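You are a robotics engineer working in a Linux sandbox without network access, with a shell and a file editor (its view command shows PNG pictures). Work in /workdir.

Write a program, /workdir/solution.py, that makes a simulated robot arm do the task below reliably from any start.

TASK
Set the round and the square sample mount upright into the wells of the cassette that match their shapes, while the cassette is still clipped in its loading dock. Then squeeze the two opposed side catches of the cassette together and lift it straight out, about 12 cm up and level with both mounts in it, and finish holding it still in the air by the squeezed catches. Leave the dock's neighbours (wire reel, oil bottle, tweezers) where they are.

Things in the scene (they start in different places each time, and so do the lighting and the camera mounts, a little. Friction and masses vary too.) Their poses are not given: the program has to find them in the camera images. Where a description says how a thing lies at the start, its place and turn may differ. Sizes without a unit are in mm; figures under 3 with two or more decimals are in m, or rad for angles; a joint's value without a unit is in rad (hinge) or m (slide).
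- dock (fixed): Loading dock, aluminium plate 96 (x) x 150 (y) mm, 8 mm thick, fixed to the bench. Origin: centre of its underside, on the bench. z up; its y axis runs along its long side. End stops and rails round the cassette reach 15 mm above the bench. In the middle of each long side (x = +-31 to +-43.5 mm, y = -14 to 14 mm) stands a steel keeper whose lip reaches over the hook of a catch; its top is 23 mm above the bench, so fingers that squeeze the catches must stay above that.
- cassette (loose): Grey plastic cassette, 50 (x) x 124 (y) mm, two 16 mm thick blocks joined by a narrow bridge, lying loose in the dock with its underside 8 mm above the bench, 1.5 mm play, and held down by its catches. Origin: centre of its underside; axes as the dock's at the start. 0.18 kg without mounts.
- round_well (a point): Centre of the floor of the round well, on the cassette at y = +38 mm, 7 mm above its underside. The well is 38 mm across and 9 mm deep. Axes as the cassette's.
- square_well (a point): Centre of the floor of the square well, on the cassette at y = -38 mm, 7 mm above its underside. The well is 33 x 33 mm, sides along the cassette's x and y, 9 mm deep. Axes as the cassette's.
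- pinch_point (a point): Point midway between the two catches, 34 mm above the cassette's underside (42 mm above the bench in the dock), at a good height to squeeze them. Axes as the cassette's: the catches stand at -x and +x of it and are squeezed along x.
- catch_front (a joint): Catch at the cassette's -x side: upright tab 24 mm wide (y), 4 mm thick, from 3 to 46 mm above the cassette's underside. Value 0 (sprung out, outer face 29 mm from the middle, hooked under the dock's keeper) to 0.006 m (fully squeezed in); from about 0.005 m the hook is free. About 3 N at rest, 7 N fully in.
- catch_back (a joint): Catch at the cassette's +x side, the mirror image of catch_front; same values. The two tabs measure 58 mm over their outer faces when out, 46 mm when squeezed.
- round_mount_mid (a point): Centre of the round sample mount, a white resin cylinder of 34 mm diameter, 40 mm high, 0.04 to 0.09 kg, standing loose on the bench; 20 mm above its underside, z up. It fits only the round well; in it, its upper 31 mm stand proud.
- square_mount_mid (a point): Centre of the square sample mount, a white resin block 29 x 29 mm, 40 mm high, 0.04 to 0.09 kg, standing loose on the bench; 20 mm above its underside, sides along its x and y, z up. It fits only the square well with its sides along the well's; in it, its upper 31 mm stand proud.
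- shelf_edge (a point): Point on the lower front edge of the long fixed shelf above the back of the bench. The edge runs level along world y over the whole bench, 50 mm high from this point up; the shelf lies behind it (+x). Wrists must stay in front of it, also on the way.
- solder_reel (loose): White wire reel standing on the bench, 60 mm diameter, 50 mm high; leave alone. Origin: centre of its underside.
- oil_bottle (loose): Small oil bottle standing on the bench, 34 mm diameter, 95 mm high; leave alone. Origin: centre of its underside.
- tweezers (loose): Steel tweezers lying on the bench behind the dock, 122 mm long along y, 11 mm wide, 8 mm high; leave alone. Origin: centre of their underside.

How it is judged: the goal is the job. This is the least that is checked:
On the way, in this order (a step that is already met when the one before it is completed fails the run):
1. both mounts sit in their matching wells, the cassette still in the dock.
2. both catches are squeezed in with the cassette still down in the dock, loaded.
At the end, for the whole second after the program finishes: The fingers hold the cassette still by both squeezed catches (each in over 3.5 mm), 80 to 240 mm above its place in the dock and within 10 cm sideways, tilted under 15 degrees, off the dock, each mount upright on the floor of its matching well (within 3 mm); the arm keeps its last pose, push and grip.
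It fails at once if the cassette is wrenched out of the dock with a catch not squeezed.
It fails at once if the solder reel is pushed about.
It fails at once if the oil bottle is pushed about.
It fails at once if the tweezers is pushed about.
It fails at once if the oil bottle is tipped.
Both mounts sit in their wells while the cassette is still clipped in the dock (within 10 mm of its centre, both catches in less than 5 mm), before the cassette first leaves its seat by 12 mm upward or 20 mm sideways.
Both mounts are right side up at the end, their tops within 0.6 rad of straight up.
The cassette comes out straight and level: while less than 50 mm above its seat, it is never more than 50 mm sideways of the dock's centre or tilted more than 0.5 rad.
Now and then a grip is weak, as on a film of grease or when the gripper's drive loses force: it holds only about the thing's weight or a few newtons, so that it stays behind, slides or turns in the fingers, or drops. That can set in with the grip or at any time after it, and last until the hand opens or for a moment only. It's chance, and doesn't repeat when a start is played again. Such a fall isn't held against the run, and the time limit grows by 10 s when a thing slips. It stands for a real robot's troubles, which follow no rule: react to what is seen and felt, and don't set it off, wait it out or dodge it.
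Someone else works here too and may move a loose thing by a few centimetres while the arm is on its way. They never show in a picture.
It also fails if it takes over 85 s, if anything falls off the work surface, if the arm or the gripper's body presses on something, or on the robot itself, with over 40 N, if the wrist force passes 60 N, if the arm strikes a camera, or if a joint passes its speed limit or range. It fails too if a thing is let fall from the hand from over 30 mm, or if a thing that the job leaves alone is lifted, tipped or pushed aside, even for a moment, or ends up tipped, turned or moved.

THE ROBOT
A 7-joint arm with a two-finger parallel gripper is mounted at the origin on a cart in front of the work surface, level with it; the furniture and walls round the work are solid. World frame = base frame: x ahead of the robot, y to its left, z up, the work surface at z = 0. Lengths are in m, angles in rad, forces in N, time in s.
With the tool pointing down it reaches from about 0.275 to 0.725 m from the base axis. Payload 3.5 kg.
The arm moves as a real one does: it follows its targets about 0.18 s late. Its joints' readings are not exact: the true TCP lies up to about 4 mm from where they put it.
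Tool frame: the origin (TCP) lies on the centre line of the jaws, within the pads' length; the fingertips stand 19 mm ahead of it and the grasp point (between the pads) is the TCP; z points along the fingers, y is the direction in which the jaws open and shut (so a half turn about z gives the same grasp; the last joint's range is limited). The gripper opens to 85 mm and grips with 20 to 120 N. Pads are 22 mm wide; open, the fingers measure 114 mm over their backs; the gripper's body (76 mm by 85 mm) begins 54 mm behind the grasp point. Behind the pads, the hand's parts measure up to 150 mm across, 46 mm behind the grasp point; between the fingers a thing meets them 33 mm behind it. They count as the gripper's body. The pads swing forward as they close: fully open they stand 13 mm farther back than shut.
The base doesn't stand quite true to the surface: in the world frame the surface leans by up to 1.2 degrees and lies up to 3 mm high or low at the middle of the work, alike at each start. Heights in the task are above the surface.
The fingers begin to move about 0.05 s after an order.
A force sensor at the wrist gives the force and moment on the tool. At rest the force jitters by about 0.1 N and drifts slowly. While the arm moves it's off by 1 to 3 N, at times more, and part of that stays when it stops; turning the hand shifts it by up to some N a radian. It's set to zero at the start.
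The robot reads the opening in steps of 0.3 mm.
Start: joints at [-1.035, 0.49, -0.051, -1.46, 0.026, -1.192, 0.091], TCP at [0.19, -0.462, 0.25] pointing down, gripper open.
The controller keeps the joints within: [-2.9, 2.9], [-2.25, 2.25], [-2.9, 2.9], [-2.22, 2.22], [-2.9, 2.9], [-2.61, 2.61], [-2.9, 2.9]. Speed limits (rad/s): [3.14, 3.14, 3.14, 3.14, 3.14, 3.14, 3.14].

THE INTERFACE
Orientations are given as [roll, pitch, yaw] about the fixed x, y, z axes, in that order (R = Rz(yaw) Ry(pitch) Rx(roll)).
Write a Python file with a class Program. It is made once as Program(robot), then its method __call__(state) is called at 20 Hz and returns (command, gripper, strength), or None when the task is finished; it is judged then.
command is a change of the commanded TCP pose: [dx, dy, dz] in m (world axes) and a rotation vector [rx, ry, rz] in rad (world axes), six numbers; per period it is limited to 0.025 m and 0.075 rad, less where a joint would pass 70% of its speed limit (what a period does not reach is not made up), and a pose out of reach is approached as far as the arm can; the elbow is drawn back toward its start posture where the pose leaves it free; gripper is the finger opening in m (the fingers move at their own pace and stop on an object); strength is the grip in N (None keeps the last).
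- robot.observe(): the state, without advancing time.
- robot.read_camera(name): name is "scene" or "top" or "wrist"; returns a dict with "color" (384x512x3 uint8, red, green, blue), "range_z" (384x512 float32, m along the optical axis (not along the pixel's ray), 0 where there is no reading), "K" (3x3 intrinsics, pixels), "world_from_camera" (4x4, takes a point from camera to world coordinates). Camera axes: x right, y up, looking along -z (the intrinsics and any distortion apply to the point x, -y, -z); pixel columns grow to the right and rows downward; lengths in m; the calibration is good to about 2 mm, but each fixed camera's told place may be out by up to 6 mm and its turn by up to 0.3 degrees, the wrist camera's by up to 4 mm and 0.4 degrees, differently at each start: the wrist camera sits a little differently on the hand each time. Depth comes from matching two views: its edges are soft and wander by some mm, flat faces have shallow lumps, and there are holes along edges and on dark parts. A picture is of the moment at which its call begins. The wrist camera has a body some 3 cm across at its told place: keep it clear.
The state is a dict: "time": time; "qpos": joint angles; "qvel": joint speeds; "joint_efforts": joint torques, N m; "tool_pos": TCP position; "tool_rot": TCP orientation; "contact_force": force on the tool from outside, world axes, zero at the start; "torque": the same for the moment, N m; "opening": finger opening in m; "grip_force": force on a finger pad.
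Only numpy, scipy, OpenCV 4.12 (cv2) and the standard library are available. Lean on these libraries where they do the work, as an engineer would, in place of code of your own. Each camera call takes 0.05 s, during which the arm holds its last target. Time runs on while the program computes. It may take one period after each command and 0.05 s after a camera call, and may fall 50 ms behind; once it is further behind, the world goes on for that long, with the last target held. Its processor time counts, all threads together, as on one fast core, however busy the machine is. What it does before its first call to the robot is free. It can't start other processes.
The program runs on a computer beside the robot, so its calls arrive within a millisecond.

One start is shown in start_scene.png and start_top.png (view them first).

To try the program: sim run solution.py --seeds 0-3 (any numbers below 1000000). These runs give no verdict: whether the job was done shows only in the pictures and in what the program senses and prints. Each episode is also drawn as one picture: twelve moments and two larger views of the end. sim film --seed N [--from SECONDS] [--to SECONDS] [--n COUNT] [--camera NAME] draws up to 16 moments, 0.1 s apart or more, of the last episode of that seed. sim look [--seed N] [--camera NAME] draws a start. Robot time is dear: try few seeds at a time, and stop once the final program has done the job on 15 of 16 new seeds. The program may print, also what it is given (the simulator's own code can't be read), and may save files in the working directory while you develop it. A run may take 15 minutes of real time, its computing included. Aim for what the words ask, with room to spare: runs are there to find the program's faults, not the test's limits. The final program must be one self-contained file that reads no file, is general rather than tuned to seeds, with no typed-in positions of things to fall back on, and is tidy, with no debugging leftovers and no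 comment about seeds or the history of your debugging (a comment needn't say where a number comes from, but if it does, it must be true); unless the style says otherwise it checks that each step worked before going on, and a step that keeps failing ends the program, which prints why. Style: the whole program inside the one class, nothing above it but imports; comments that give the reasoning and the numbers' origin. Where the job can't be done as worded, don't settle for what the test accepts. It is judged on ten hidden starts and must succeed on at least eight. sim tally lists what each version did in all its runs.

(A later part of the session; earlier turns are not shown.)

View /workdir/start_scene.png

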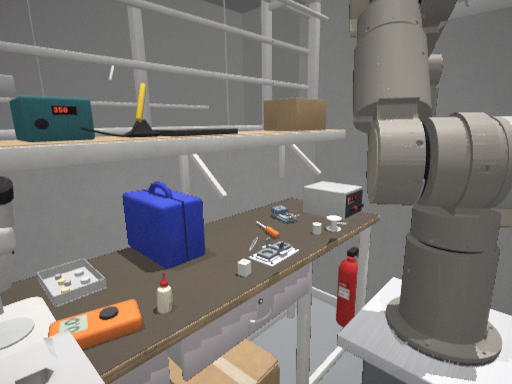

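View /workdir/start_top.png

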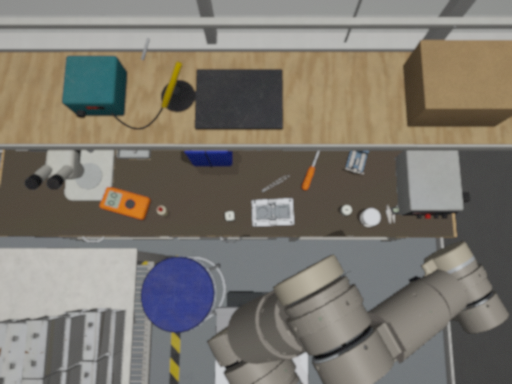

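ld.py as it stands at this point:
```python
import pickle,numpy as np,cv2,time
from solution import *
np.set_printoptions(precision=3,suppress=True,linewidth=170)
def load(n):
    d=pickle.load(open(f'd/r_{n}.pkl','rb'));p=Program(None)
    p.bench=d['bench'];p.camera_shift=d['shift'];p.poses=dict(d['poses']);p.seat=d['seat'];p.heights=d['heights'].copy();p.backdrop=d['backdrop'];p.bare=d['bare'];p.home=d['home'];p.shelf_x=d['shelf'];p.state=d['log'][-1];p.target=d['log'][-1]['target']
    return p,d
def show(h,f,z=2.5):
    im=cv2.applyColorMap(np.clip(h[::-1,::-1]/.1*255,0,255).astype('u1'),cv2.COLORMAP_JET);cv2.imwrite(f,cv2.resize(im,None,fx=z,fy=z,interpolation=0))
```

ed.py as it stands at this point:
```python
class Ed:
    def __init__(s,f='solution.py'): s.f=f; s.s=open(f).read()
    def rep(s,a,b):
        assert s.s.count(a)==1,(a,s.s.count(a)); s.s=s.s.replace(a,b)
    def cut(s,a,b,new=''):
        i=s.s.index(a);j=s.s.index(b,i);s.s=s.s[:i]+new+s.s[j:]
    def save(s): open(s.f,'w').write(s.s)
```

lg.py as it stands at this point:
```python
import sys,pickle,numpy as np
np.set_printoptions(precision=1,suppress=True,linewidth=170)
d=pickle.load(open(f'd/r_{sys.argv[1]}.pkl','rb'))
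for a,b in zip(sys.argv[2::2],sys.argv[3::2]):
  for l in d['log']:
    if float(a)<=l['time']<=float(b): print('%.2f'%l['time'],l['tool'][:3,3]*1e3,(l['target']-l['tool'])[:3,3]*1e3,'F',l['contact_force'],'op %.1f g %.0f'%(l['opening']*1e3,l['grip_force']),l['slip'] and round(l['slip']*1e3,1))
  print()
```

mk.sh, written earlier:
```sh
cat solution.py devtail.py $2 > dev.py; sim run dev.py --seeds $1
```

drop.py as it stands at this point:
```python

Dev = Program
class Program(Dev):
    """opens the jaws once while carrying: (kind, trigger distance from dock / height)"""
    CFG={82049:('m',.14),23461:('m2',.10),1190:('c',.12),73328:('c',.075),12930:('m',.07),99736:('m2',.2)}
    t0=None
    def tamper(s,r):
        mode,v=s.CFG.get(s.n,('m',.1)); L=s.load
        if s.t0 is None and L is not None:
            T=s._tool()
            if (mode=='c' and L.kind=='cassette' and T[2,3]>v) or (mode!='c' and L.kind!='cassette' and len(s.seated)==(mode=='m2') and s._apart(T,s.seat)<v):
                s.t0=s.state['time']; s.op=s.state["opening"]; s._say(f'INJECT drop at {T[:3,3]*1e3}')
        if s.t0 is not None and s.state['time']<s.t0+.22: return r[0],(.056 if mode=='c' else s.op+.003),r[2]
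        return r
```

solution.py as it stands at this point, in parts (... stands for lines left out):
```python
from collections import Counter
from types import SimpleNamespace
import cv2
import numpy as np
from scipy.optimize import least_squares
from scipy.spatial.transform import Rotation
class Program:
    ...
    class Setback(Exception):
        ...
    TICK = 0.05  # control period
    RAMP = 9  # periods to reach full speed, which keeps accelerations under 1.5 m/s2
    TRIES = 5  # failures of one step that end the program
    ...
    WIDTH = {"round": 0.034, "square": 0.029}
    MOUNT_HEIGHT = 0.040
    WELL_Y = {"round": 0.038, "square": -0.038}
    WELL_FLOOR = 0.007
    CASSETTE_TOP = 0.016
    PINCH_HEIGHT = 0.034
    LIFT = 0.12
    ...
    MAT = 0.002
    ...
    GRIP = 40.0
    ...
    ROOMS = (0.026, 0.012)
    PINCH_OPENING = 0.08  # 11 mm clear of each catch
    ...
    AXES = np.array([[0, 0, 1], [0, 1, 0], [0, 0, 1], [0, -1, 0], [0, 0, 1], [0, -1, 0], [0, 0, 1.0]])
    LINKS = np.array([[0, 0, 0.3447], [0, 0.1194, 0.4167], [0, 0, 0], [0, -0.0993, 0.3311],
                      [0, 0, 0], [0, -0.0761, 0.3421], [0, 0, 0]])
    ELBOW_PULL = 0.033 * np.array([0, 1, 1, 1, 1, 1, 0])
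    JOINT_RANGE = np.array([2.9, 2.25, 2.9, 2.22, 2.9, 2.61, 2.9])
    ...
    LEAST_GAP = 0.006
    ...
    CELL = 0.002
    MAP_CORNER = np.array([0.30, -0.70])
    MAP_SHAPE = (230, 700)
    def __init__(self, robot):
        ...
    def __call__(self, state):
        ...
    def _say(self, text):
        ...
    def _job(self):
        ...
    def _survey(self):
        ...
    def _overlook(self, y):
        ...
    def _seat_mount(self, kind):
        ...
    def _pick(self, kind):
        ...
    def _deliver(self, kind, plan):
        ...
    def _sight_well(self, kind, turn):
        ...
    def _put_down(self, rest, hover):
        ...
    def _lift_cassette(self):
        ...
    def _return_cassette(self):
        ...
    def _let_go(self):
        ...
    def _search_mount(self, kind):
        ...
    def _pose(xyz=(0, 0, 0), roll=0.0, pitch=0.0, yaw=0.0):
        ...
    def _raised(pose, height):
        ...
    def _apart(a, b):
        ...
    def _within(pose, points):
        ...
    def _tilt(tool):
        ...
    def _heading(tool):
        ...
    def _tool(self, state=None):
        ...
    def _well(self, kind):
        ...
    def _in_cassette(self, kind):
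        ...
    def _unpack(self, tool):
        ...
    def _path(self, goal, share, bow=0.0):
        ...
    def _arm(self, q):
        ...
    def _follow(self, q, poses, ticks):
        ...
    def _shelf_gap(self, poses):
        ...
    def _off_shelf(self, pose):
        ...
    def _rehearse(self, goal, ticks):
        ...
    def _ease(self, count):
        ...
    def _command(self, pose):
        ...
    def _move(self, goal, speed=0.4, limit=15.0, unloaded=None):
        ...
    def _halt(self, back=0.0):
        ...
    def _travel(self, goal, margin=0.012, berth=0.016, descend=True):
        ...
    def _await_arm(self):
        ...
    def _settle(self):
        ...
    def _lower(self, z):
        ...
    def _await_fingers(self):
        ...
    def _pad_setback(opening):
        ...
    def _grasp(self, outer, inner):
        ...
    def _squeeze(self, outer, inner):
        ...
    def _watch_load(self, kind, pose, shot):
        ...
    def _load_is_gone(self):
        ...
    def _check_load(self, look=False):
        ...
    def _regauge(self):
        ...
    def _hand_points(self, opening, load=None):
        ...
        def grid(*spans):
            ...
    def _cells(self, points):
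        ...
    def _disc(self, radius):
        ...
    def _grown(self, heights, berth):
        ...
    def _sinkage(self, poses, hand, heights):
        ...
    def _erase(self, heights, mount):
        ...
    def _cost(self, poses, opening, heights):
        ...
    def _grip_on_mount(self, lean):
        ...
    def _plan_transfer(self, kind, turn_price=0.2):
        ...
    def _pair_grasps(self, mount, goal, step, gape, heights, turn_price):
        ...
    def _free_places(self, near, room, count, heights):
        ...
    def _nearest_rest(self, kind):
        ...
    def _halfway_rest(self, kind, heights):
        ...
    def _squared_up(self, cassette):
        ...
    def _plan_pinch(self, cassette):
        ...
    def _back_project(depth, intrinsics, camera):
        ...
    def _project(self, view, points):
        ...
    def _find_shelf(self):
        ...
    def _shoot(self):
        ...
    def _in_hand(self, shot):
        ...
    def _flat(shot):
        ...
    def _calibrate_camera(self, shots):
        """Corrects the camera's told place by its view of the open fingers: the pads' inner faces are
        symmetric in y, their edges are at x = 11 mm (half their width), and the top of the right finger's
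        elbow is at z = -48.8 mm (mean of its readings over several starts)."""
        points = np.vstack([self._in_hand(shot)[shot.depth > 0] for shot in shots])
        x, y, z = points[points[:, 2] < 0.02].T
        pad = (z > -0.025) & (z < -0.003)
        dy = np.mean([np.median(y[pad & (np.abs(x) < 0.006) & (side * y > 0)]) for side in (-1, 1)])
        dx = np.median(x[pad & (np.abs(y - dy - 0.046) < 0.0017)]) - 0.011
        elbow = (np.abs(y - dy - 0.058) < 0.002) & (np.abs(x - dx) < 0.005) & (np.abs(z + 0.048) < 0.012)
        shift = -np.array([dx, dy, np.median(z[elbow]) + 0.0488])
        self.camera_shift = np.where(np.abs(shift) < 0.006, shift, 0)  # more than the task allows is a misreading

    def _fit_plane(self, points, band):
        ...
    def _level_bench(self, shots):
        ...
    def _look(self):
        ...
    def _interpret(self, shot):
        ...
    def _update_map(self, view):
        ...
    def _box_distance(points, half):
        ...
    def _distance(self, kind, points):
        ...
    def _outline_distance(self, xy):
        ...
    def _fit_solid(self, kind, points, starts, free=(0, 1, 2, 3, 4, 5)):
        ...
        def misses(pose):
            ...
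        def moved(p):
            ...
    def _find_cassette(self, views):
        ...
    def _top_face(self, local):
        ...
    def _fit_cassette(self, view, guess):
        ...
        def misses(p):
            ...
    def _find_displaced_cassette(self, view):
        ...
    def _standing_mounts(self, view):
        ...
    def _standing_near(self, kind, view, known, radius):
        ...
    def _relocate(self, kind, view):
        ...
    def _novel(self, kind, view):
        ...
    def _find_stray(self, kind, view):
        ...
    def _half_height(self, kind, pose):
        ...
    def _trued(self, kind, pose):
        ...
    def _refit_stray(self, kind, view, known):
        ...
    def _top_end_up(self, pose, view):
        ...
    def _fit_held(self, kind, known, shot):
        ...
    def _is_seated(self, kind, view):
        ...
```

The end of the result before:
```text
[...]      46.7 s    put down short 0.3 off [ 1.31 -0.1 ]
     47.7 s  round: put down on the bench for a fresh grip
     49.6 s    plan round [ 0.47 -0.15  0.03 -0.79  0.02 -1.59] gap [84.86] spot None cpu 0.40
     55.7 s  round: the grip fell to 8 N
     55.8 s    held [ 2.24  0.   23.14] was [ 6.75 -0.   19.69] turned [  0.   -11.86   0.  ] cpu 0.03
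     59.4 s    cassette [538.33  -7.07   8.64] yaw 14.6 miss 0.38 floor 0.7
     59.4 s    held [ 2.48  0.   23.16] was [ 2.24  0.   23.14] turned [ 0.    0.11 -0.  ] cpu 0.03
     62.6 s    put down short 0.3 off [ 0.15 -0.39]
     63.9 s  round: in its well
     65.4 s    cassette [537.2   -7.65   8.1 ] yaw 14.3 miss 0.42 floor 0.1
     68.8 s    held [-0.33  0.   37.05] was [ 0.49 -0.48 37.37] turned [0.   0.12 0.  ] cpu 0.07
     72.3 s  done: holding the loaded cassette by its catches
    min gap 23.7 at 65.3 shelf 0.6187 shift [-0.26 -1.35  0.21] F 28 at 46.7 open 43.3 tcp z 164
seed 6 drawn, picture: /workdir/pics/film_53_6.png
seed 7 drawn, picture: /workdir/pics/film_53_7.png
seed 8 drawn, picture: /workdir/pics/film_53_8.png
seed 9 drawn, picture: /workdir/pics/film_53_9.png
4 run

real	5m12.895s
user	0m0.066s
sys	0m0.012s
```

```bash
cd /workdir; sed -i "s/(.056 if/(.062 if/; s/99736:('m2',.2)}/49227:('m',.075),35308:('m2',.06)}/" drop.py; time bash mk.sh 6,7,10,11 drop.py | grep -v -e ' held ' -e '   cassette \['
```

```text
seed 6: ran (72.48 s, 1.12 s of it while the program computed)
  peaks (forces smoothed over 0.04 s; joint_speed as a share of its limit): {'wrist_N': 16.14, 'joint_speed': 0.41}
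  printed:
    id 1190
     10.1 s    plan square [ 0.56  0.29  0.03 -0.05 -0.09 -0.51] gap [32.31] spot [0.   0.   1.   0.53 0.21 0.02] cpu 0.58
     18.0 s    put down short 0.3 off [0.6  0.09]
     19.0 s  square: put down on the bench for a fresh grip
     20.3 s    plan square [ 0.53  0.21  0.03  0.    0.   -2.06] gap [31.87] spot None cpu 0.07
     30.0 s    put down short 0.1 off [ 0.42 -0.04]
     31.3 s  square: in its well
     32.6 s    round at [ 516.4  -176.01   20.32] axis [0. 0. 1.] off 1.5
     32.6 s    plan round [ 0.52 -0.18  0.03  0.    0.   -1.97] gap [18.75] spot None cpu 0.24
     41.8 s    put down short 0.0 off [ 0.2  -0.38]
     43.1 s  round: in its well
     49.9 s  INJECT drop at [491.77 -41.36 123.28]
     50.0 s  cassette: the grip fell to 6 N
     50.2 s  cassette: it slipped in the fingers
     50.4 s  cassette: it is out of the fingers
     51.8 s    cassette found [-5.59  0.83  6.56] [-0.33 13.07  1.3 ]
     55.2 s  cassette: the catches shut to 47.3 mm
     57.1 s    cassette found [-3.44  1.05  5.86] [-0.19 13.71  1.48]
     60.5 s  cassette: the catches shut to 47.8 mm
     62.4 s    cassette found [-3.83  1.74  6.02] [-0.3  13.72  1.85]
     65.8 s  cassette: the catches shut to 47.5 mm
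     67.7 s    cassette found [-5.09  0.79  6.1 ] [-0.18 13.92  1.87]
     71.2 s  cassette: the catches shut to 47.5 mm
     71.2 s  giving up: cassette: failed 5 times
    min gap 15.6 at 33.5 shelf 0.6215 shift [-0.48 -1.1   2.22] F 19 at 30.1 open 47.5 tcp z 50
seed 7: ran (55.14 s, 0.84 s of it while the program computed)
  peaks (forces smoothed over 0.04 s; joint_speed as a share of its limit): {'wrist_N': 34.33, 'joint_speed': 0.53}
  printed:
    id 73328
      9.8 s    plan round [ 0.55  0.2   0.03  0.09 -0.05  1.08] gap [29.68] spot None cpu 0.18
     19.8 s  round: it slipped in the fingers
     21.0 s    put down short -1.8 off [ 0.52 -0.38]
     22.4 s  round: in its well
     25.6 s    plan square [ 0.55 -0.23  0.03  0.06 -0.19  0.29] gap [25.32] spot None cpu 0.13
     29.1 s  the grip is only 13 N: gripping afresh
     36.5 s    put down short -0.0 off [0.14 0.2 ]
     37.9 s  square: in its well
     44.6 s  INJECT drop at [491.84  -8.29  77.48]
     44.7 s  cassette: the grip fell to 6 N
     45.0 s  cassette: it slipped in the fingers
     45.1 s  cassette: it is out of the fingers
     46.8 s    cassette found [-0.61  1.99 10.37] [ 0.03  0.28 -2.37]
     53.7 s  done: holding the loaded cassette by its catches
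    min gap 19.4 at 25.4 shelf 0.6237 shift [-0.62  1.35  0.43] F 36 at 21.0 open 43.3 tcp z 164
seed 10: stopped at 95.01 s: out of time (95.01 s, 0.78 s of it while the program computed)
  peaks (forces smoothed over 0.04 s; joint_speed as a share of its limit): {'wrist_N': 24.03, 'joint_speed': 0.5}
  printed:
    id 49227
      9.9 s    square at [583.82 225.74  20.71] axis [0. 0. 1.] off 5.8
      9.9 s    plan square [ 0.58  0.23  0.04 -0.34 -0.21 -1.02] gap [53.14] spot None cpu 0.07
     15.8 s  INJECT drop at [505.84  31.28 101.77]
     16.0 s  square: the grip fell to 0 N
     16.3 s  square: the fingers are closing on nothing
     16.3 s  square: it is out of the fingers
     21.4 s    found at [494.09   5.55  34.77] axis [0.1  0.92 0.37]
     23.7 s    square at [496.86  -1.82  37.67] axis [-0.03  0.93  0.36] off 7.9
     23.7 s    plan square [ 0.5   0.01  0.05 -0.33 -0.01 -1.54] gap [69.97] spot None cpu 0.07
     27.5 s  square: the grip fell to 9 N
     33.3 s    put down short 9.1 off [0.09 0.21]
     33.3 s  square: it stopped 9.1 mm above the well's floor
     33.7 s  square: the hand met something (17 N)
     37.9 s    put down short 8.9 off [0.   0.27]
     37.9 s  square: it stopped 8.9 mm above the well's floor
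     38.4 s  square: the hand met something (16 N)
     41.9 s    put down short -2.0 off [-0.14  0.71]
     42.8 s  square: put down on the bench for a fresh grip
     44.5 s    square at [ 453.76 -153.66   19.73] axis [0. 0. 1.] off 5.2
     44.5 s    plan square [ 0.45 -0.15  0.03  0.    0.   -1.89] gap [74.76] spot None cpu 0.11
     52.8 s    put down short 9.1 off [0.2  0.06]
     52.8 s  square: it stopped 9.1 mm above the well's floor
     53.2 s  square: the hand met something (17 N)
     57.4 s    put down short 9.1 off [ 0.07 -0.26]
     57.4 s  square: it stopped 9.1 mm above the well's floor
     57.8 s  square: the hand met something (21 N)
     62.0 s    put down short 9.1 off [ 0.25 -0.09]
     62.0 s  square: it stopped 9.1 mm above the well's floor
     62.4 s  square: the hand met something (18 N)
     65.4 s    put down short 0.1 off [-0.07 -0.39]
     66.4 s  square: put down on the bench for a fresh grip
     66.9 s    square at [ 454.5  -151.98   19.71] axis [-0.  0.  1.] off 4.9
     66.9 s    plan square [ 0.45 -0.15  0.03  0.    0.   -1.9 ] gap [74.49] spot None cpu 0.08
     75.1 s    put down short 9.0 off [0.25 0.06]
     75.1 s  square: it stopped 9.0 mm above the well's floor
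     75.6 s  square: the hand met something (21 N)
     79.9 s    put down short 9.1 off [0.12 0.05]
     79.9 s  square: it stopped 9.1 mm above the well's floor
     80.3 s  square: the hand met something (23 N)
     84.5 s    put down short 9.1 off [ 0.12 -0.04]
     84.5 s  square: it stopped 9.1 mm above the well's floor
     84.9 s  square: the hand met something (19 N)
     87.9 s    put down short 0.1 off [-0.09 -0.39]
     88.9 s  square: put down on the bench for a fresh grip
     89.4 s    square at [ 454.28 -151.67   19.74] axis [-0. -0.  1.] off 4.6
     89.4 s    plan square [ 0.45 -0.15  0.03  0.    0.   -1.9 ] gap [74.73] spot None cpu 0.13
     92.9 s  the grip is only 2 N: gripping afresh
seed 11: stopped at 85.00 s: out of time (85.0 s, 0.58 s of it while the program computed)
  peaks (forces smoothed over 0.04 s; joint_speed as a share of its limit): {'wrist_N': 21.86, 'joint_speed': 0.42}
  printed:
    id 35308
     10.2 s    square at [446.78 384.58  18.42] axis [0. 0. 1.] off 7.2
     10.2 s    plan square [ 0.45  0.38  0.03  0.   -0.    2.86] gap [112.25] spot None cpu 0.07
     12.5 s    square at [445.86 378.18  18.74] axis [0. 0. 1.] off 6.5
     13.4 s    plan square [ 0.45  0.38  0.03  0.   -0.    2.84] gap [112.99] spot None cpu 0.13
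     16.9 s  the grip is only 9 N: gripping afresh
     25.4 s    put down short 8.8 off [ 0.76 -0.26]
     25.4 s  square: it stopped 8.8 mm above the well's floor
     25.7 s  square: the hand met something (15 N)
     29.4 s    put down short 8.9 off [ 0.24 -0.19]
     29.4 s  square: it stopped 8.9 mm above the well's floor
     29.8 s  square: the hand met something (15 N)
     33.5 s    put down short 8.8 off [0.77 0.58]
     33.5 s  square: it stopped 8.8 mm above the well's floor
     36.7 s    put down short -1.0 off [ 0.08 -0.35]
     37.6 s  square: put down on the bench for a fresh grip
     38.1 s    square at [ 465.21 -149.08   18.89] axis [0. 0. 1.] off 4.9
     38.1 s    plan square [ 0.47 -0.15  0.03 -0.   -0.    1.12] gap [60.31] spot None cpu 0.12
     44.9 s    put down short 8.9 off [1.28 0.81]
     44.9 s  square: it stopped 8.9 mm above the well's floor
     45.4 s  square: the hand met something (16 N)
     49.2 s    put down short 8.8 off [1.24 0.46]
     49.2 s  square: it stopped 8.8 mm above the well's floor
     49.6 s  square: the hand met something (16 N)
     53.4 s    put down short 8.8 off [1.19 0.32]
     53.4 s  square: it stopped 8.8 mm above the well's floor
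     56.7 s    put down short -1.1 off [ 0.05 -0.08]
     57.7 s  square: put down on the bench for a fresh grip
     58.2 s    square at [ 465.77 -148.48   18.94] axis [0. 0. 1.] off 4.5
     58.2 s    plan square [ 0.47 -0.15  0.03 -0.   -0.    1.1 ] gap [59.99] spot None cpu 0.13
     65.1 s    put down short 8.9 off [1.34 0.72]
     65.1 s  square: it stopped 8.9 mm above the well's floor
     65.5 s  square: the hand met something (16 N)
     69.4 s    put down short 8.8 off [1.27 0.29]
     69.4 s  square: it stopped 8.8 mm above the well's floor
     69.8 s  square: the hand met something (16 N)
     73.6 s    put down short 8.8 off [1.23 0.3 ]
     73.6 s  square: it stopped 8.8 mm above the well's floor
     76.9 s    put down short -1.1 off [ 0.32 -0.23]
     77.9 s  square: put down on the bench for a fresh grip
     78.4 s    square at [ 466.11 -148.76   18.87] axis [ 0. -0.  1.] off 4.1
     78.4 s    plan square [ 0.47 -0.15  0.03 -0.   -0.    1.13] gap [59.67] spot None cpu 0.13
seed 6 drawn, picture: /workdir/pics/film_57_6.png
seed 7 drawn, picture: /workdir/pics/film_57_7.png
seed 10 drawn, picture: /workdir/pics/film_57_10.png
seed 11 drawn, picture: /workdir/pics/film_57_11.png
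4 run

real	5m42.368s
user	0m0.072s
sys	0m0.036s
```

```bash
cd /workdir; cat > stop.py <<'E'

Dev = Program
class Program(Dev):
    def _job(s):
        yield from s._survey()
E
bash mk.sh 10-13 stop.py | grep -e id -e gap; sim film --seed 6 --from 51 --to 56 --n 6 --camera wrist; python3 - <<'E'
from ld import *
rows=[]
for n in (49227,35308,1190):
    p,d=load(n);p.camera_shift=np.zeros(3);s=d['shots'][0]
    L=np.vstack([p._in_hand(s)[s.depth>0] for s in d['shots'][:4]]);L=L[(abs(L).max(1)<.079)&(L[:,2]<.03)];im=np.zeros((640,1280,3),np.uint8)
    im[(400+L[:,2]*4000).astype(int),(320+L[:,1]*4000).astype(int)]=255;im[(400+L[:,2]*4000).astype(int),(960+L[:,0]*4000).astype(int)]=255
    for x in range(0,1280,40): im[::3,x]=(0,160,0);im[x%640,::3]=(0,160,0)
    c=s.color[...,::-1].copy();c[s.depth==0]=(0,0,255)
    rows.append(np.hstack([im[100:484],c]))
    x,y,z=L[L[:,2]<.02].T;pad=(z > -0.025) & (z < -0.003);print(n,d['shift'],[(np.percentile(y[m],[10,50,90]),m.sum()) for m in [pad & (np.abs(x) < 0.006) & (side * y > 0) for side in (-1, 1)]])
cv2.imwrite('a.png',np.vstack(rows))
E
```

View /workdir/a.png

```text
    id 49227
    min gap 138.7 at 3.0 shelf 0.6230 shift [ 5.04 -1.9  -0.55] F 3 at 4.7 open 85.0 tcp z 188
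    id 35308
    min gap 137.7 at 3.0 shelf 0.6168 shift [ 5.55 -5.24  0.85] F 2 at 6.3 open 85.0 tcp z 189
    id 69090
    min gap 138.6 at 3.0 shelf 0.6226 shift [-1.83  0.38  1.39] F 2 at 6.8 open 85.0 tcp z 187
    id 62912
    min gap 137.9 at 3.0 shelf 0.6183 shift [ 0.24 -1.58  0.69] F 2 at 3.8 open 85.0 tcp z 188
picture: /workdir/pics/part_2_6.png
49227 [ 0.005 -0.002 -0.001] [(array([-0.046, -0.045, -0.045]), np.int64(3152)), (array([0.039, 0.049, 0.052]), np.int64(1613))]
35308 [ 0.006 -0.005  0.001] [(array([-0.052, -0.042, -0.041]), np.int64(3180)), (array([0.043, 0.052, 0.056]), np.int64(1852))]
1190 [-0.    -0.001  0.002] [(array([-0.042, -0.041, -0.041]), np.int64(2428)), (array([0.043, 0.044, 0.058]), np.int64(765))]
```

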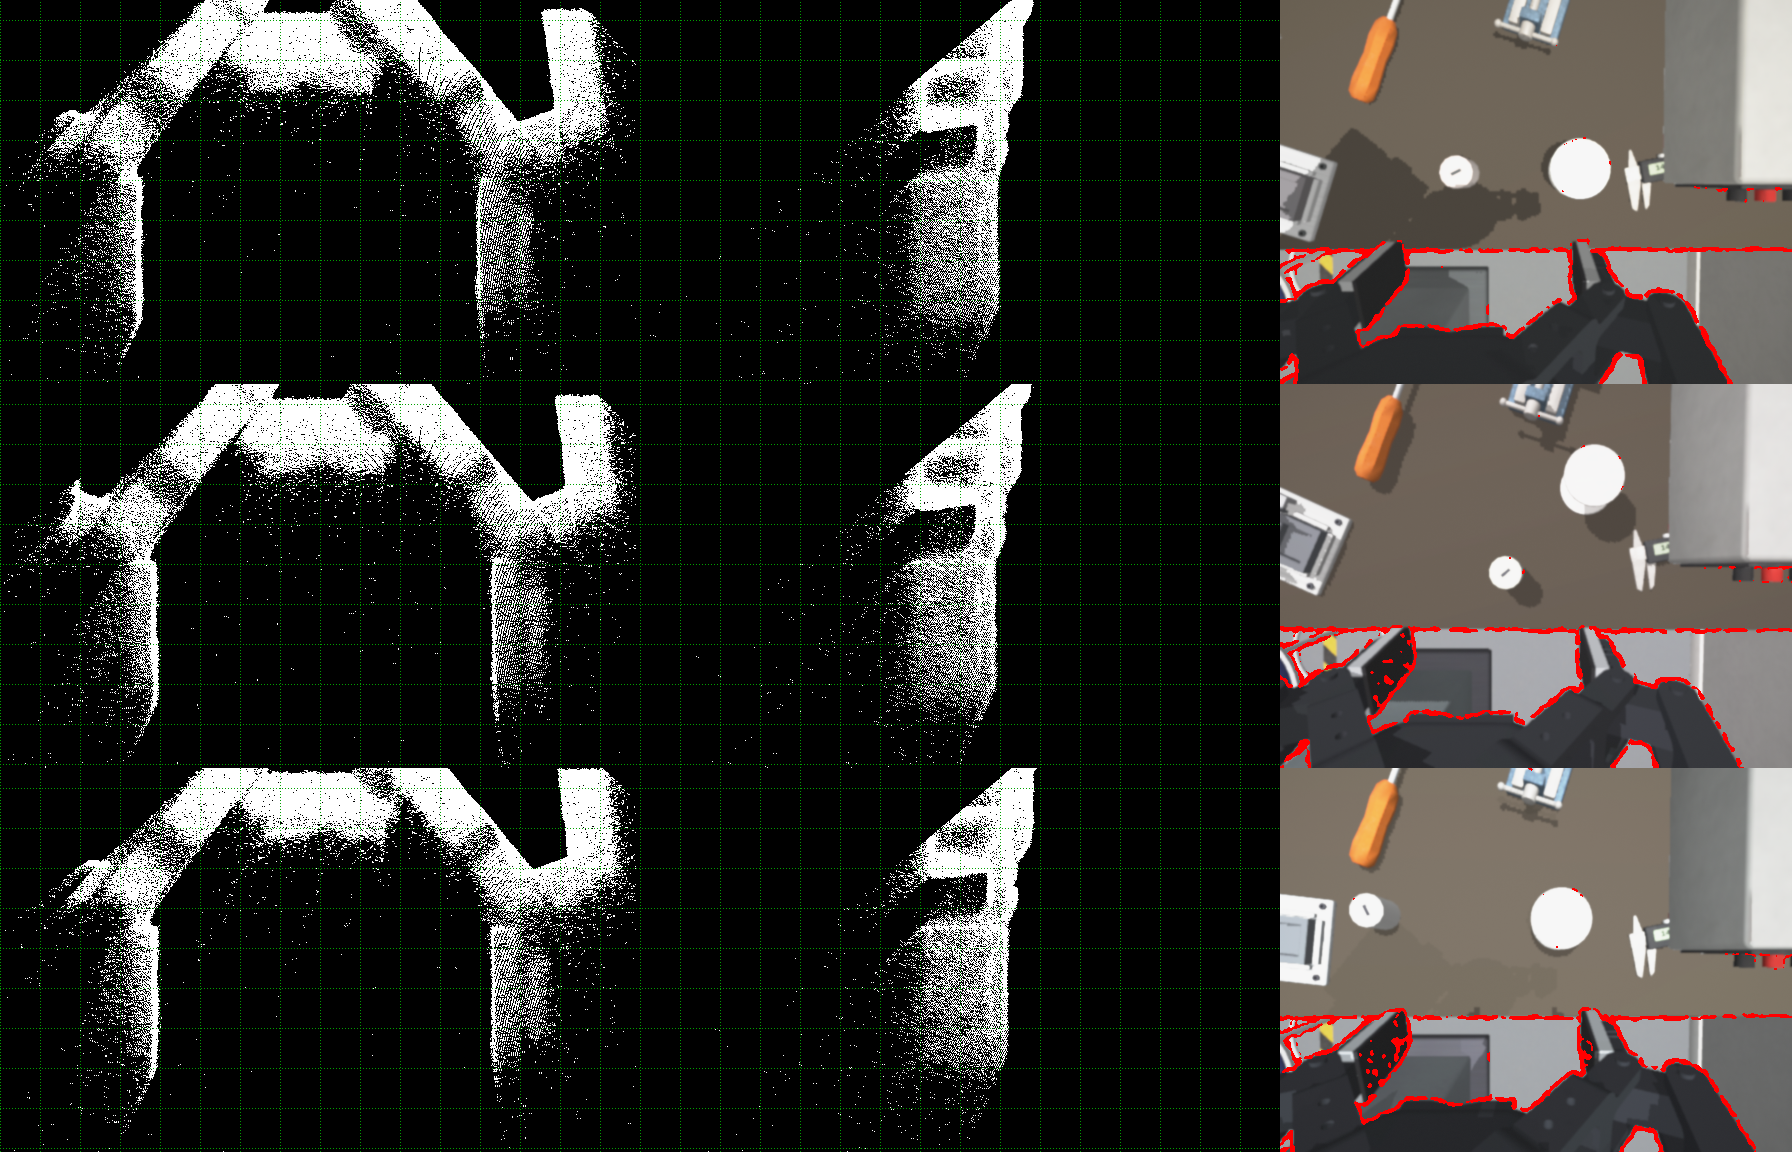

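```bash
cd /workdir; python3 - <<'E'
from ed import Ed
e=Ed()
e.cut('''        dy = np.mean([np.median(y[pad''','''        elbow =''','''        # Only the left pad faces the camera squarely; it tells where to look for the other, narrow faces.
        dy = np.median(y[pad & (np.abs(x) < 0.005) & (y < 0)]) + 0.0425
        dx = np.median(x[pad & (np.abs(y - dy - 0.046) < 0.0015)]) - 0.011
        right = pad & (np.abs(x - dx) < 0.008) & (np.abs(y - dy - 0.0425) < 0.002)
        if right.any():
            dy = (dy + np.median(y[right]) - 0.0425) / 2
''')
e.save()
E
python3 - <<'E'
from ld import *
import glob
for f in sorted(glob.glob('d/r_*')):
    p,d=load(f[4:-4]);p.camera_shift=np.zeros(3);S=[s for s in d['shots'] if s.state['opening']>.084][:4]
    if not S: p.camera_shift=d['shift']
    else: p._calibrate_camera(S)
    o=[]
    for s in d['shots']:
        if s.load and s.load[0]!='cassette' and s.state['grip_force']>30:
            k,known=s.load;P=p._in_hand(s)[s.depth>0];P=P[((abs(P[:,1])<.008)|(P[:,0]>.0145))&(P[:,2]>-.03)];P=P[p._distance(k,p._within(known,P))<.006]
            r=[p._fit_solid(k,P,[p._pose([0,y,0])@known],free=(0,1,2,4)).pose[1,3]*1e3 for y in (-.003,0,.003)];o.append((k[0],np.round(r,1)))
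    print(f,len(S),p.camera_shift*1e3,d['shift']*1e3,*o[:4])
E
```

View /workdir/pics/part_2_6.png

```bash
cd /workdir; python3 lg.py 1190 53.8 55.3; python3 lg.py 73328 19.3 21.2
```

```text
d/r_1190.pkl 4 [-0.485 -1.055  2.195] [-0.478 -1.103  2.215] ('s', array([-1.9, -0. ,  2.2])) ('r', array([0.2, 0.2, 0.2]))
d/r_12930.pkl 4 [0.802 1.666 0.066] [0.796 1.514 0.126] ('s', array([-0.8, -0.8, -0.8])) ('r', array([0.2, 0.2, 0.3]))
d/r_23461.pkl 4 [-3.323 -0.973 -1.919] [-3.353 -0.975 -1.917] ('r', array([0.1, 0.1, 0.2])) ('s', array([-0.6, -0.6, -0.5]))
d/r_23956.pkl 4 [-0.393  0.163  0.024] [-0.4    0.124  0.04 ] ('r', array([-0., -0., -0.])) ('s', array([-2.7, -0. ,  1.4]))
d/r_35308.pkl 4 [ 2.625 -0.907 -1.449] [ 5.552 -5.239  0.855]
d/r_48579.pkl 4 [-1.634  0.272  0.01 ] [-1.601  0.26   0.012]
d/r_49227.pkl 4 [ 1.973  2.79  -2.978] [ 5.044 -1.9   -0.547]
d/r_62912.pkl 4 [ 0.213 -1.558  0.685] [ 0.238 -1.577  0.692]
d/r_69090.pkl 4 [-1.809  0.395  1.384] [-1.829  0.379  1.395]
d/r_73328.pkl 4 [-0.618  1.382  0.422] [-0.621  1.351  0.426] ('r', array([0.1, 0.1, 0.1])) ('s', array([-1.5, -0. ,  2.9]))
d/r_73750.pkl 4 [ 0.648  2.337 -0.718] [ 0.651  2.162 -0.669] ('r', array([0.2, 0.2, 0.2]))
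d/r_82049.pkl 4 [-1.303  0.069 -3.9  ] [-1.294  0.007 -3.879] ('r', array([-0.2, -0.2, -0.1])) ('s', array([-3. , -0. ,  0.8]))
d/r_82527.pkl 4 [ 0.638 -0.433 -1.491] [ 0.663 -0.522 -1.459]
d/r_92331.pkl 4 [ 0.457 -0.124  2.862] [ 0.475 -0.203  2.889] ('s', array([0.4, 0.4, 0.4]))
d/r_99736.pkl 4 [-0.277 -1.347  0.206] [-0.265 -1.35   0.207] ('s', array([-2. , -0. ,  2.7])) ('r', array([-0., -0., -0.])) ('r', array([-0.2, -0.2, -0.2]))
```

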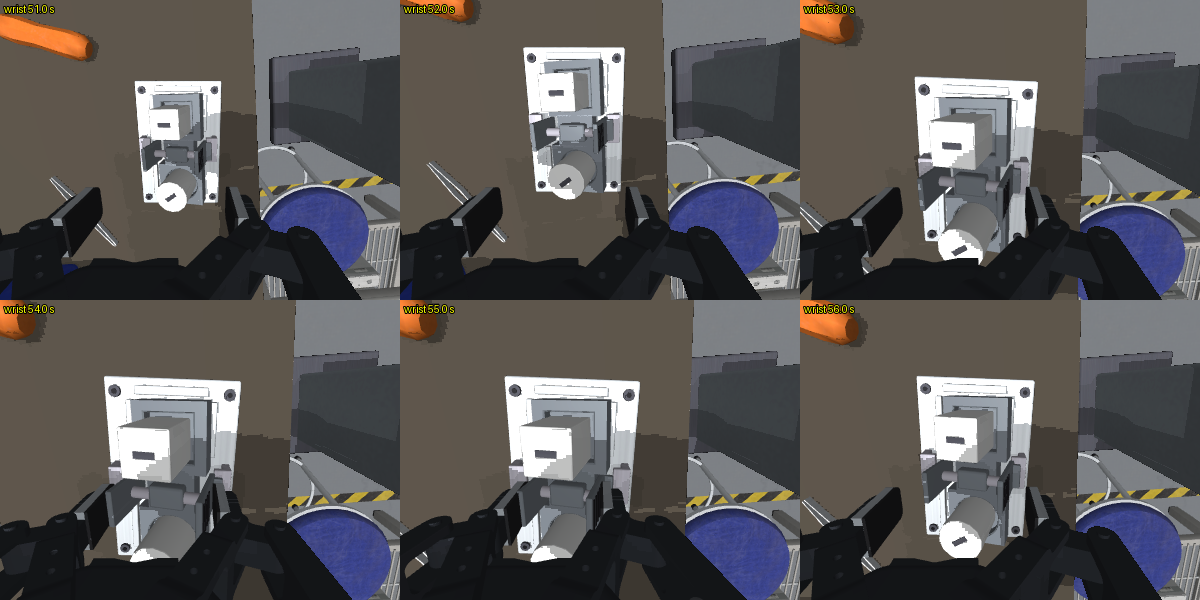

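```text
53.82 [494.7 -40.5  46.7] [ 0.1 -0.4  0.4] F [-0.3 -0.1  0.5] op 64.9 g 0 None
53.87 [494.7 -40.6  46.6] [ 0.2 -0.3  0.5] F [-0.   0.1  0.2] op 64.9 g 0 None
53.92 [494.5 -40.8  46.6] [ 0.3 -0.   0.5] F [ 0.2 -0.1  0.2] op 64.9 g 0 None
53.97 [494.4 -41.2  46.7] [0.4 0.3 0.5] F [ 0.2 -0.   0.2] op 64.9 g 0 None
54.02 [494.4 -41.2  46.7] [0.5 0.3 0.7] F [0.4 0.2 0.5] op 63.9 g 0 None
54.07 [494.7 -41.2  46.9] [0.2 0.3 0.8] F [0.7 0.  1.8] op 62.6 g 3 None
54.12 [494.7 -41.2  47. ] [0.2 0.4 0.9] F [ 0.7 -0.   4.4] op 61.5 g 4 None
54.17 [494.6 -41.2  46.9] [0.3 0.3 1.2] F [ 0.7 -0.2  3.1] op 60.2 g 4 None
54.22 [494.5 -41.1  46.9] [0.4 0.3 1.5] F [ 0.1 -0.6  3.4] op 59.1 g 5 None
54.27 [494.5 -41.2  47. ] [0.3 0.3 1.6] F [ 0.3 -0.5  3.4] op 57.8 g 5 None
54.32 [494.5 -41.1  47. ] [0.4 0.3 1.8] F [ 0.4 -0.2  4.3] op 56.8 g 6 None
54.37 [494.4 -41.1  47.2] [0.4 0.3 1.9] F [ 0.7 -0.7  4.2] op 55.4 g 6 None
54.42 [494.5 -41.2  47.4] [0.3 0.3 1.8] F [ 0.6 -0.7  4.2] op 54.4 g 7 None
54.47 [494.6 -41.2  47.5] [0.2 0.3 1.9] F [ 0.7 -0.8  5.7] op 53.1 g 7 None
54.52 [494.5 -41.1  47.5] [0.4 0.3 2.1] F [ 0.6 -0.6  5.6] op 52.0 g 8 None
54.57 [494.1 -41.1  47.6] [0.7 0.3 2.2] F [-0.2 -0.6  5.7] op 51.0 g 8 None
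54.62 [494.1 -41.1  47.8] [0.8 0.3 2.2] F [-0.1 -0.6  4.9] op 49.6 g 16 None
54.67 [494.  -41.1  48.1] [0.9 0.3 1.9] F [-0.5 -0.6  6.2] op 48.8 g 26 None
54.72 [494.  -41.1  48.4] [0.9 0.3 1.6] F [-0.9 -0.3  7.7] op 47.8 g 36 None
54.77 [494.  -41.1  48.5] [0.9 0.3 1.5] F [-0.8 -0.5  6.3] op 47.5 g 38 None
54.82 [494.  -41.1  48.6] [0.9 0.3 1.5] F [-0.6 -0.7  5.4] op 47.5 g 38 None
54.87 [494.  -41.1  48.6] [0.9 0.3 1.5] F [-0.4 -1.1  4.8] op 47.5 g 38 None
54.92 [494.  -41.1  48.6] [0.9 0.3 1.5] F [-0.4 -0.9  4.5] op 47.5 g 38 None
54.97 [494.  -41.1  48.6] [0.9 0.3 1.4] F [-0.2 -1.4  3.9] op 47.5 g 38 None
55.02 [494.  -41.1  48.7] [0.9 0.2 1.3] F [-0.1 -1.3  2.3] op 47.5 g 38 None
55.07 [494.  -41.1  48.9] [0.8 0.2 1.2] F [ 0.3 -1.7  0.1] op 47.5 g 39 None
55.12 [494.  -41.   48.9] [0.9 0.2 1.2] F [ 0.2 -1.7 -1.1] op 47.5 g 39 None
55.17 [494. -41.  49.] [0.9 0.1 1.1] F [-0.1 -1.7 -1.8] op 47.3 g 39 None
55.22 [494.  -40.9  49.1] [0.9 0.1 1. ] F [-0.2 -1.9 -2.4] op 47.3 g 39 None
55.27 [494.  -40.9  49.2] [0.8 0.1 0.9] F [-0.4 -1.8 -2.5] op 47.3 g 39 None

19.38 [500.8  29.1  50.3] [ 0.  -0.1 -2.1] F [-0.4 -0.  -0.6] op 33.3 g 20 None
19.43 [500.7  29.1  49.8] [ 0.1 -0.1 -2.3] F [-0.7 -0.2 -1. ] op 33.3 g 20 None
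19.48 [500.8  29.1  49.3] [ 0.1 -0.1 -2.5] F [-0.4 -0.  -0.7] op 33.3 g 20 None
19.52 [500.9  29.2  48.8] [ 0.  -0.1 -2.7] F [-1.1  0.4  1. ] op 33.3 g 21 None
19.62 [500.9  29.1  47.7] [-0.  -0.  -2.3] F [-1.3 -0.   2. ] op 33.3 g 20 None
19.68 [500.9  29.1  47.1] [ 0.   0.  -2.5] F [-1.3  0.4  1.9] op 33.3 g 20 None
19.73 [500.9  29.1  46.7] [ 0.   0.  -2.7] F [-1.2 -0.1  2.1] op 33.3 g 20 None
19.77 [500.9  29.1  46.1] [-0.  -0.  -2.1] F [-1.5 -0.2  1.8] op 33.3 g 20 None
19.88 [500.9  29.1  44.8] [-0.1 -0.2 -0.4] F [-0.7  0.1  2. ] op 33.3 g 20 None
19.98 [500.9  29.1  44. ] [-0.1 -0.5  0.7] F [-0.7 -0.3  1.9] op 33.3 g 20 None
20.02 [500.9  29.1  43.9] [-0.1 -0.5  0.8] F [-0.9 -0.6  1.9] op 33.3 g 20 None
20.07 [500.8  29.2  43.9] [-0.1 -0.6  0.8] F [-0.3 -0.7  1.4] op 33.3 g 20 None
20.12 [500.8  29.4  43.9] [-0.1 -0.8  0.8] F [-0.6 -0.3  1.8] op 33.3 g 20 None
20.23 [500.8  29.   43.8] [-0.  -0.4  0.8] F [-0.4  0.9  2.1] op 33.3 g 20 None
20.27 [500.8  28.9  43.8] [-0.  -0.3  0.8] F [-0.4  0.7  1.7] op 33.3 g 20 None
20.32 [500.8  28.8  43.8] [-0.  -0.2  0.8] F [-0.3  0.5  1.8] op 33.3 g 20 None
20.38 [500.8  28.8  43.8] [-0.  -0.2  0.9] F [-0.1  0.1  1.5] op 33.3 g 20 None
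20.48 [500.7  28.9  43.8] [ 0.1 -0.3  0.2] F [-0.4 -0.4  1.1] op 33.3 g 20 None
20.52 [500.7  29.   43.8] [ 0.1 -0.4 -0.5] F [-0.3 -0.4  1.2] op 33.3 g 20 None
20.57 [500.5  29.1  43.8] [ 0.2 -0.5 -1.2] F [ 0.2 -0.6  1.2] op 33.3 g 20 None
20.62 [500.4  29.1  43.8] [ 0.3 -0.5 -1.9] F [ 0.  -0.1  0.9] op 33.3 g 20 None
20.73 [500.3  28.7  43.8] [ 0.4 -0.1 -2.7] F [-0.5 -0.1 -0.6] op 33.3 g 20 None
20.77 [500.5  28.6  43.9] [ 0.3  0.  -3.4] F [-0.7 -0.3 -0.3] op 33.3 g 20 None
20.82 [500.8  28.5  43.8] [-0.1  0.1 -4. ] F [-0.2  0.1 -0.2] op 33.3 g 20 None
20.88 [501.   28.4  43.3] [-0.2  0.2 -4.2] F [-1.3  0.1  2.4] op 33.3 g 21 None
20.98 [501.3  28.3  42.9] [0.  0.  0.4] F [-7.2  1.8 29.6] op 33.0 g 40 None
21.02 [501.3  28.2  42.9] [-0.   0.   0.4] F [-8.8  3.1 34.3] op 33.0 g 40 None
21.07 [501.3  28.2  42.9] [-0.   0.   0.4] F [-9.6  3.5 33.6] op 33.0 g 41 None
21.12 [501.5  28.   41.8] [-0.2  0.2  1.5] F [0.8 0.6 0.5] op 38.8 g 0 None
21.18 [500.7  27.6  41.6] [0.6 0.6 1.7] F [-1.7 -0.8 -0.5] op 46.2 g 0 None
```

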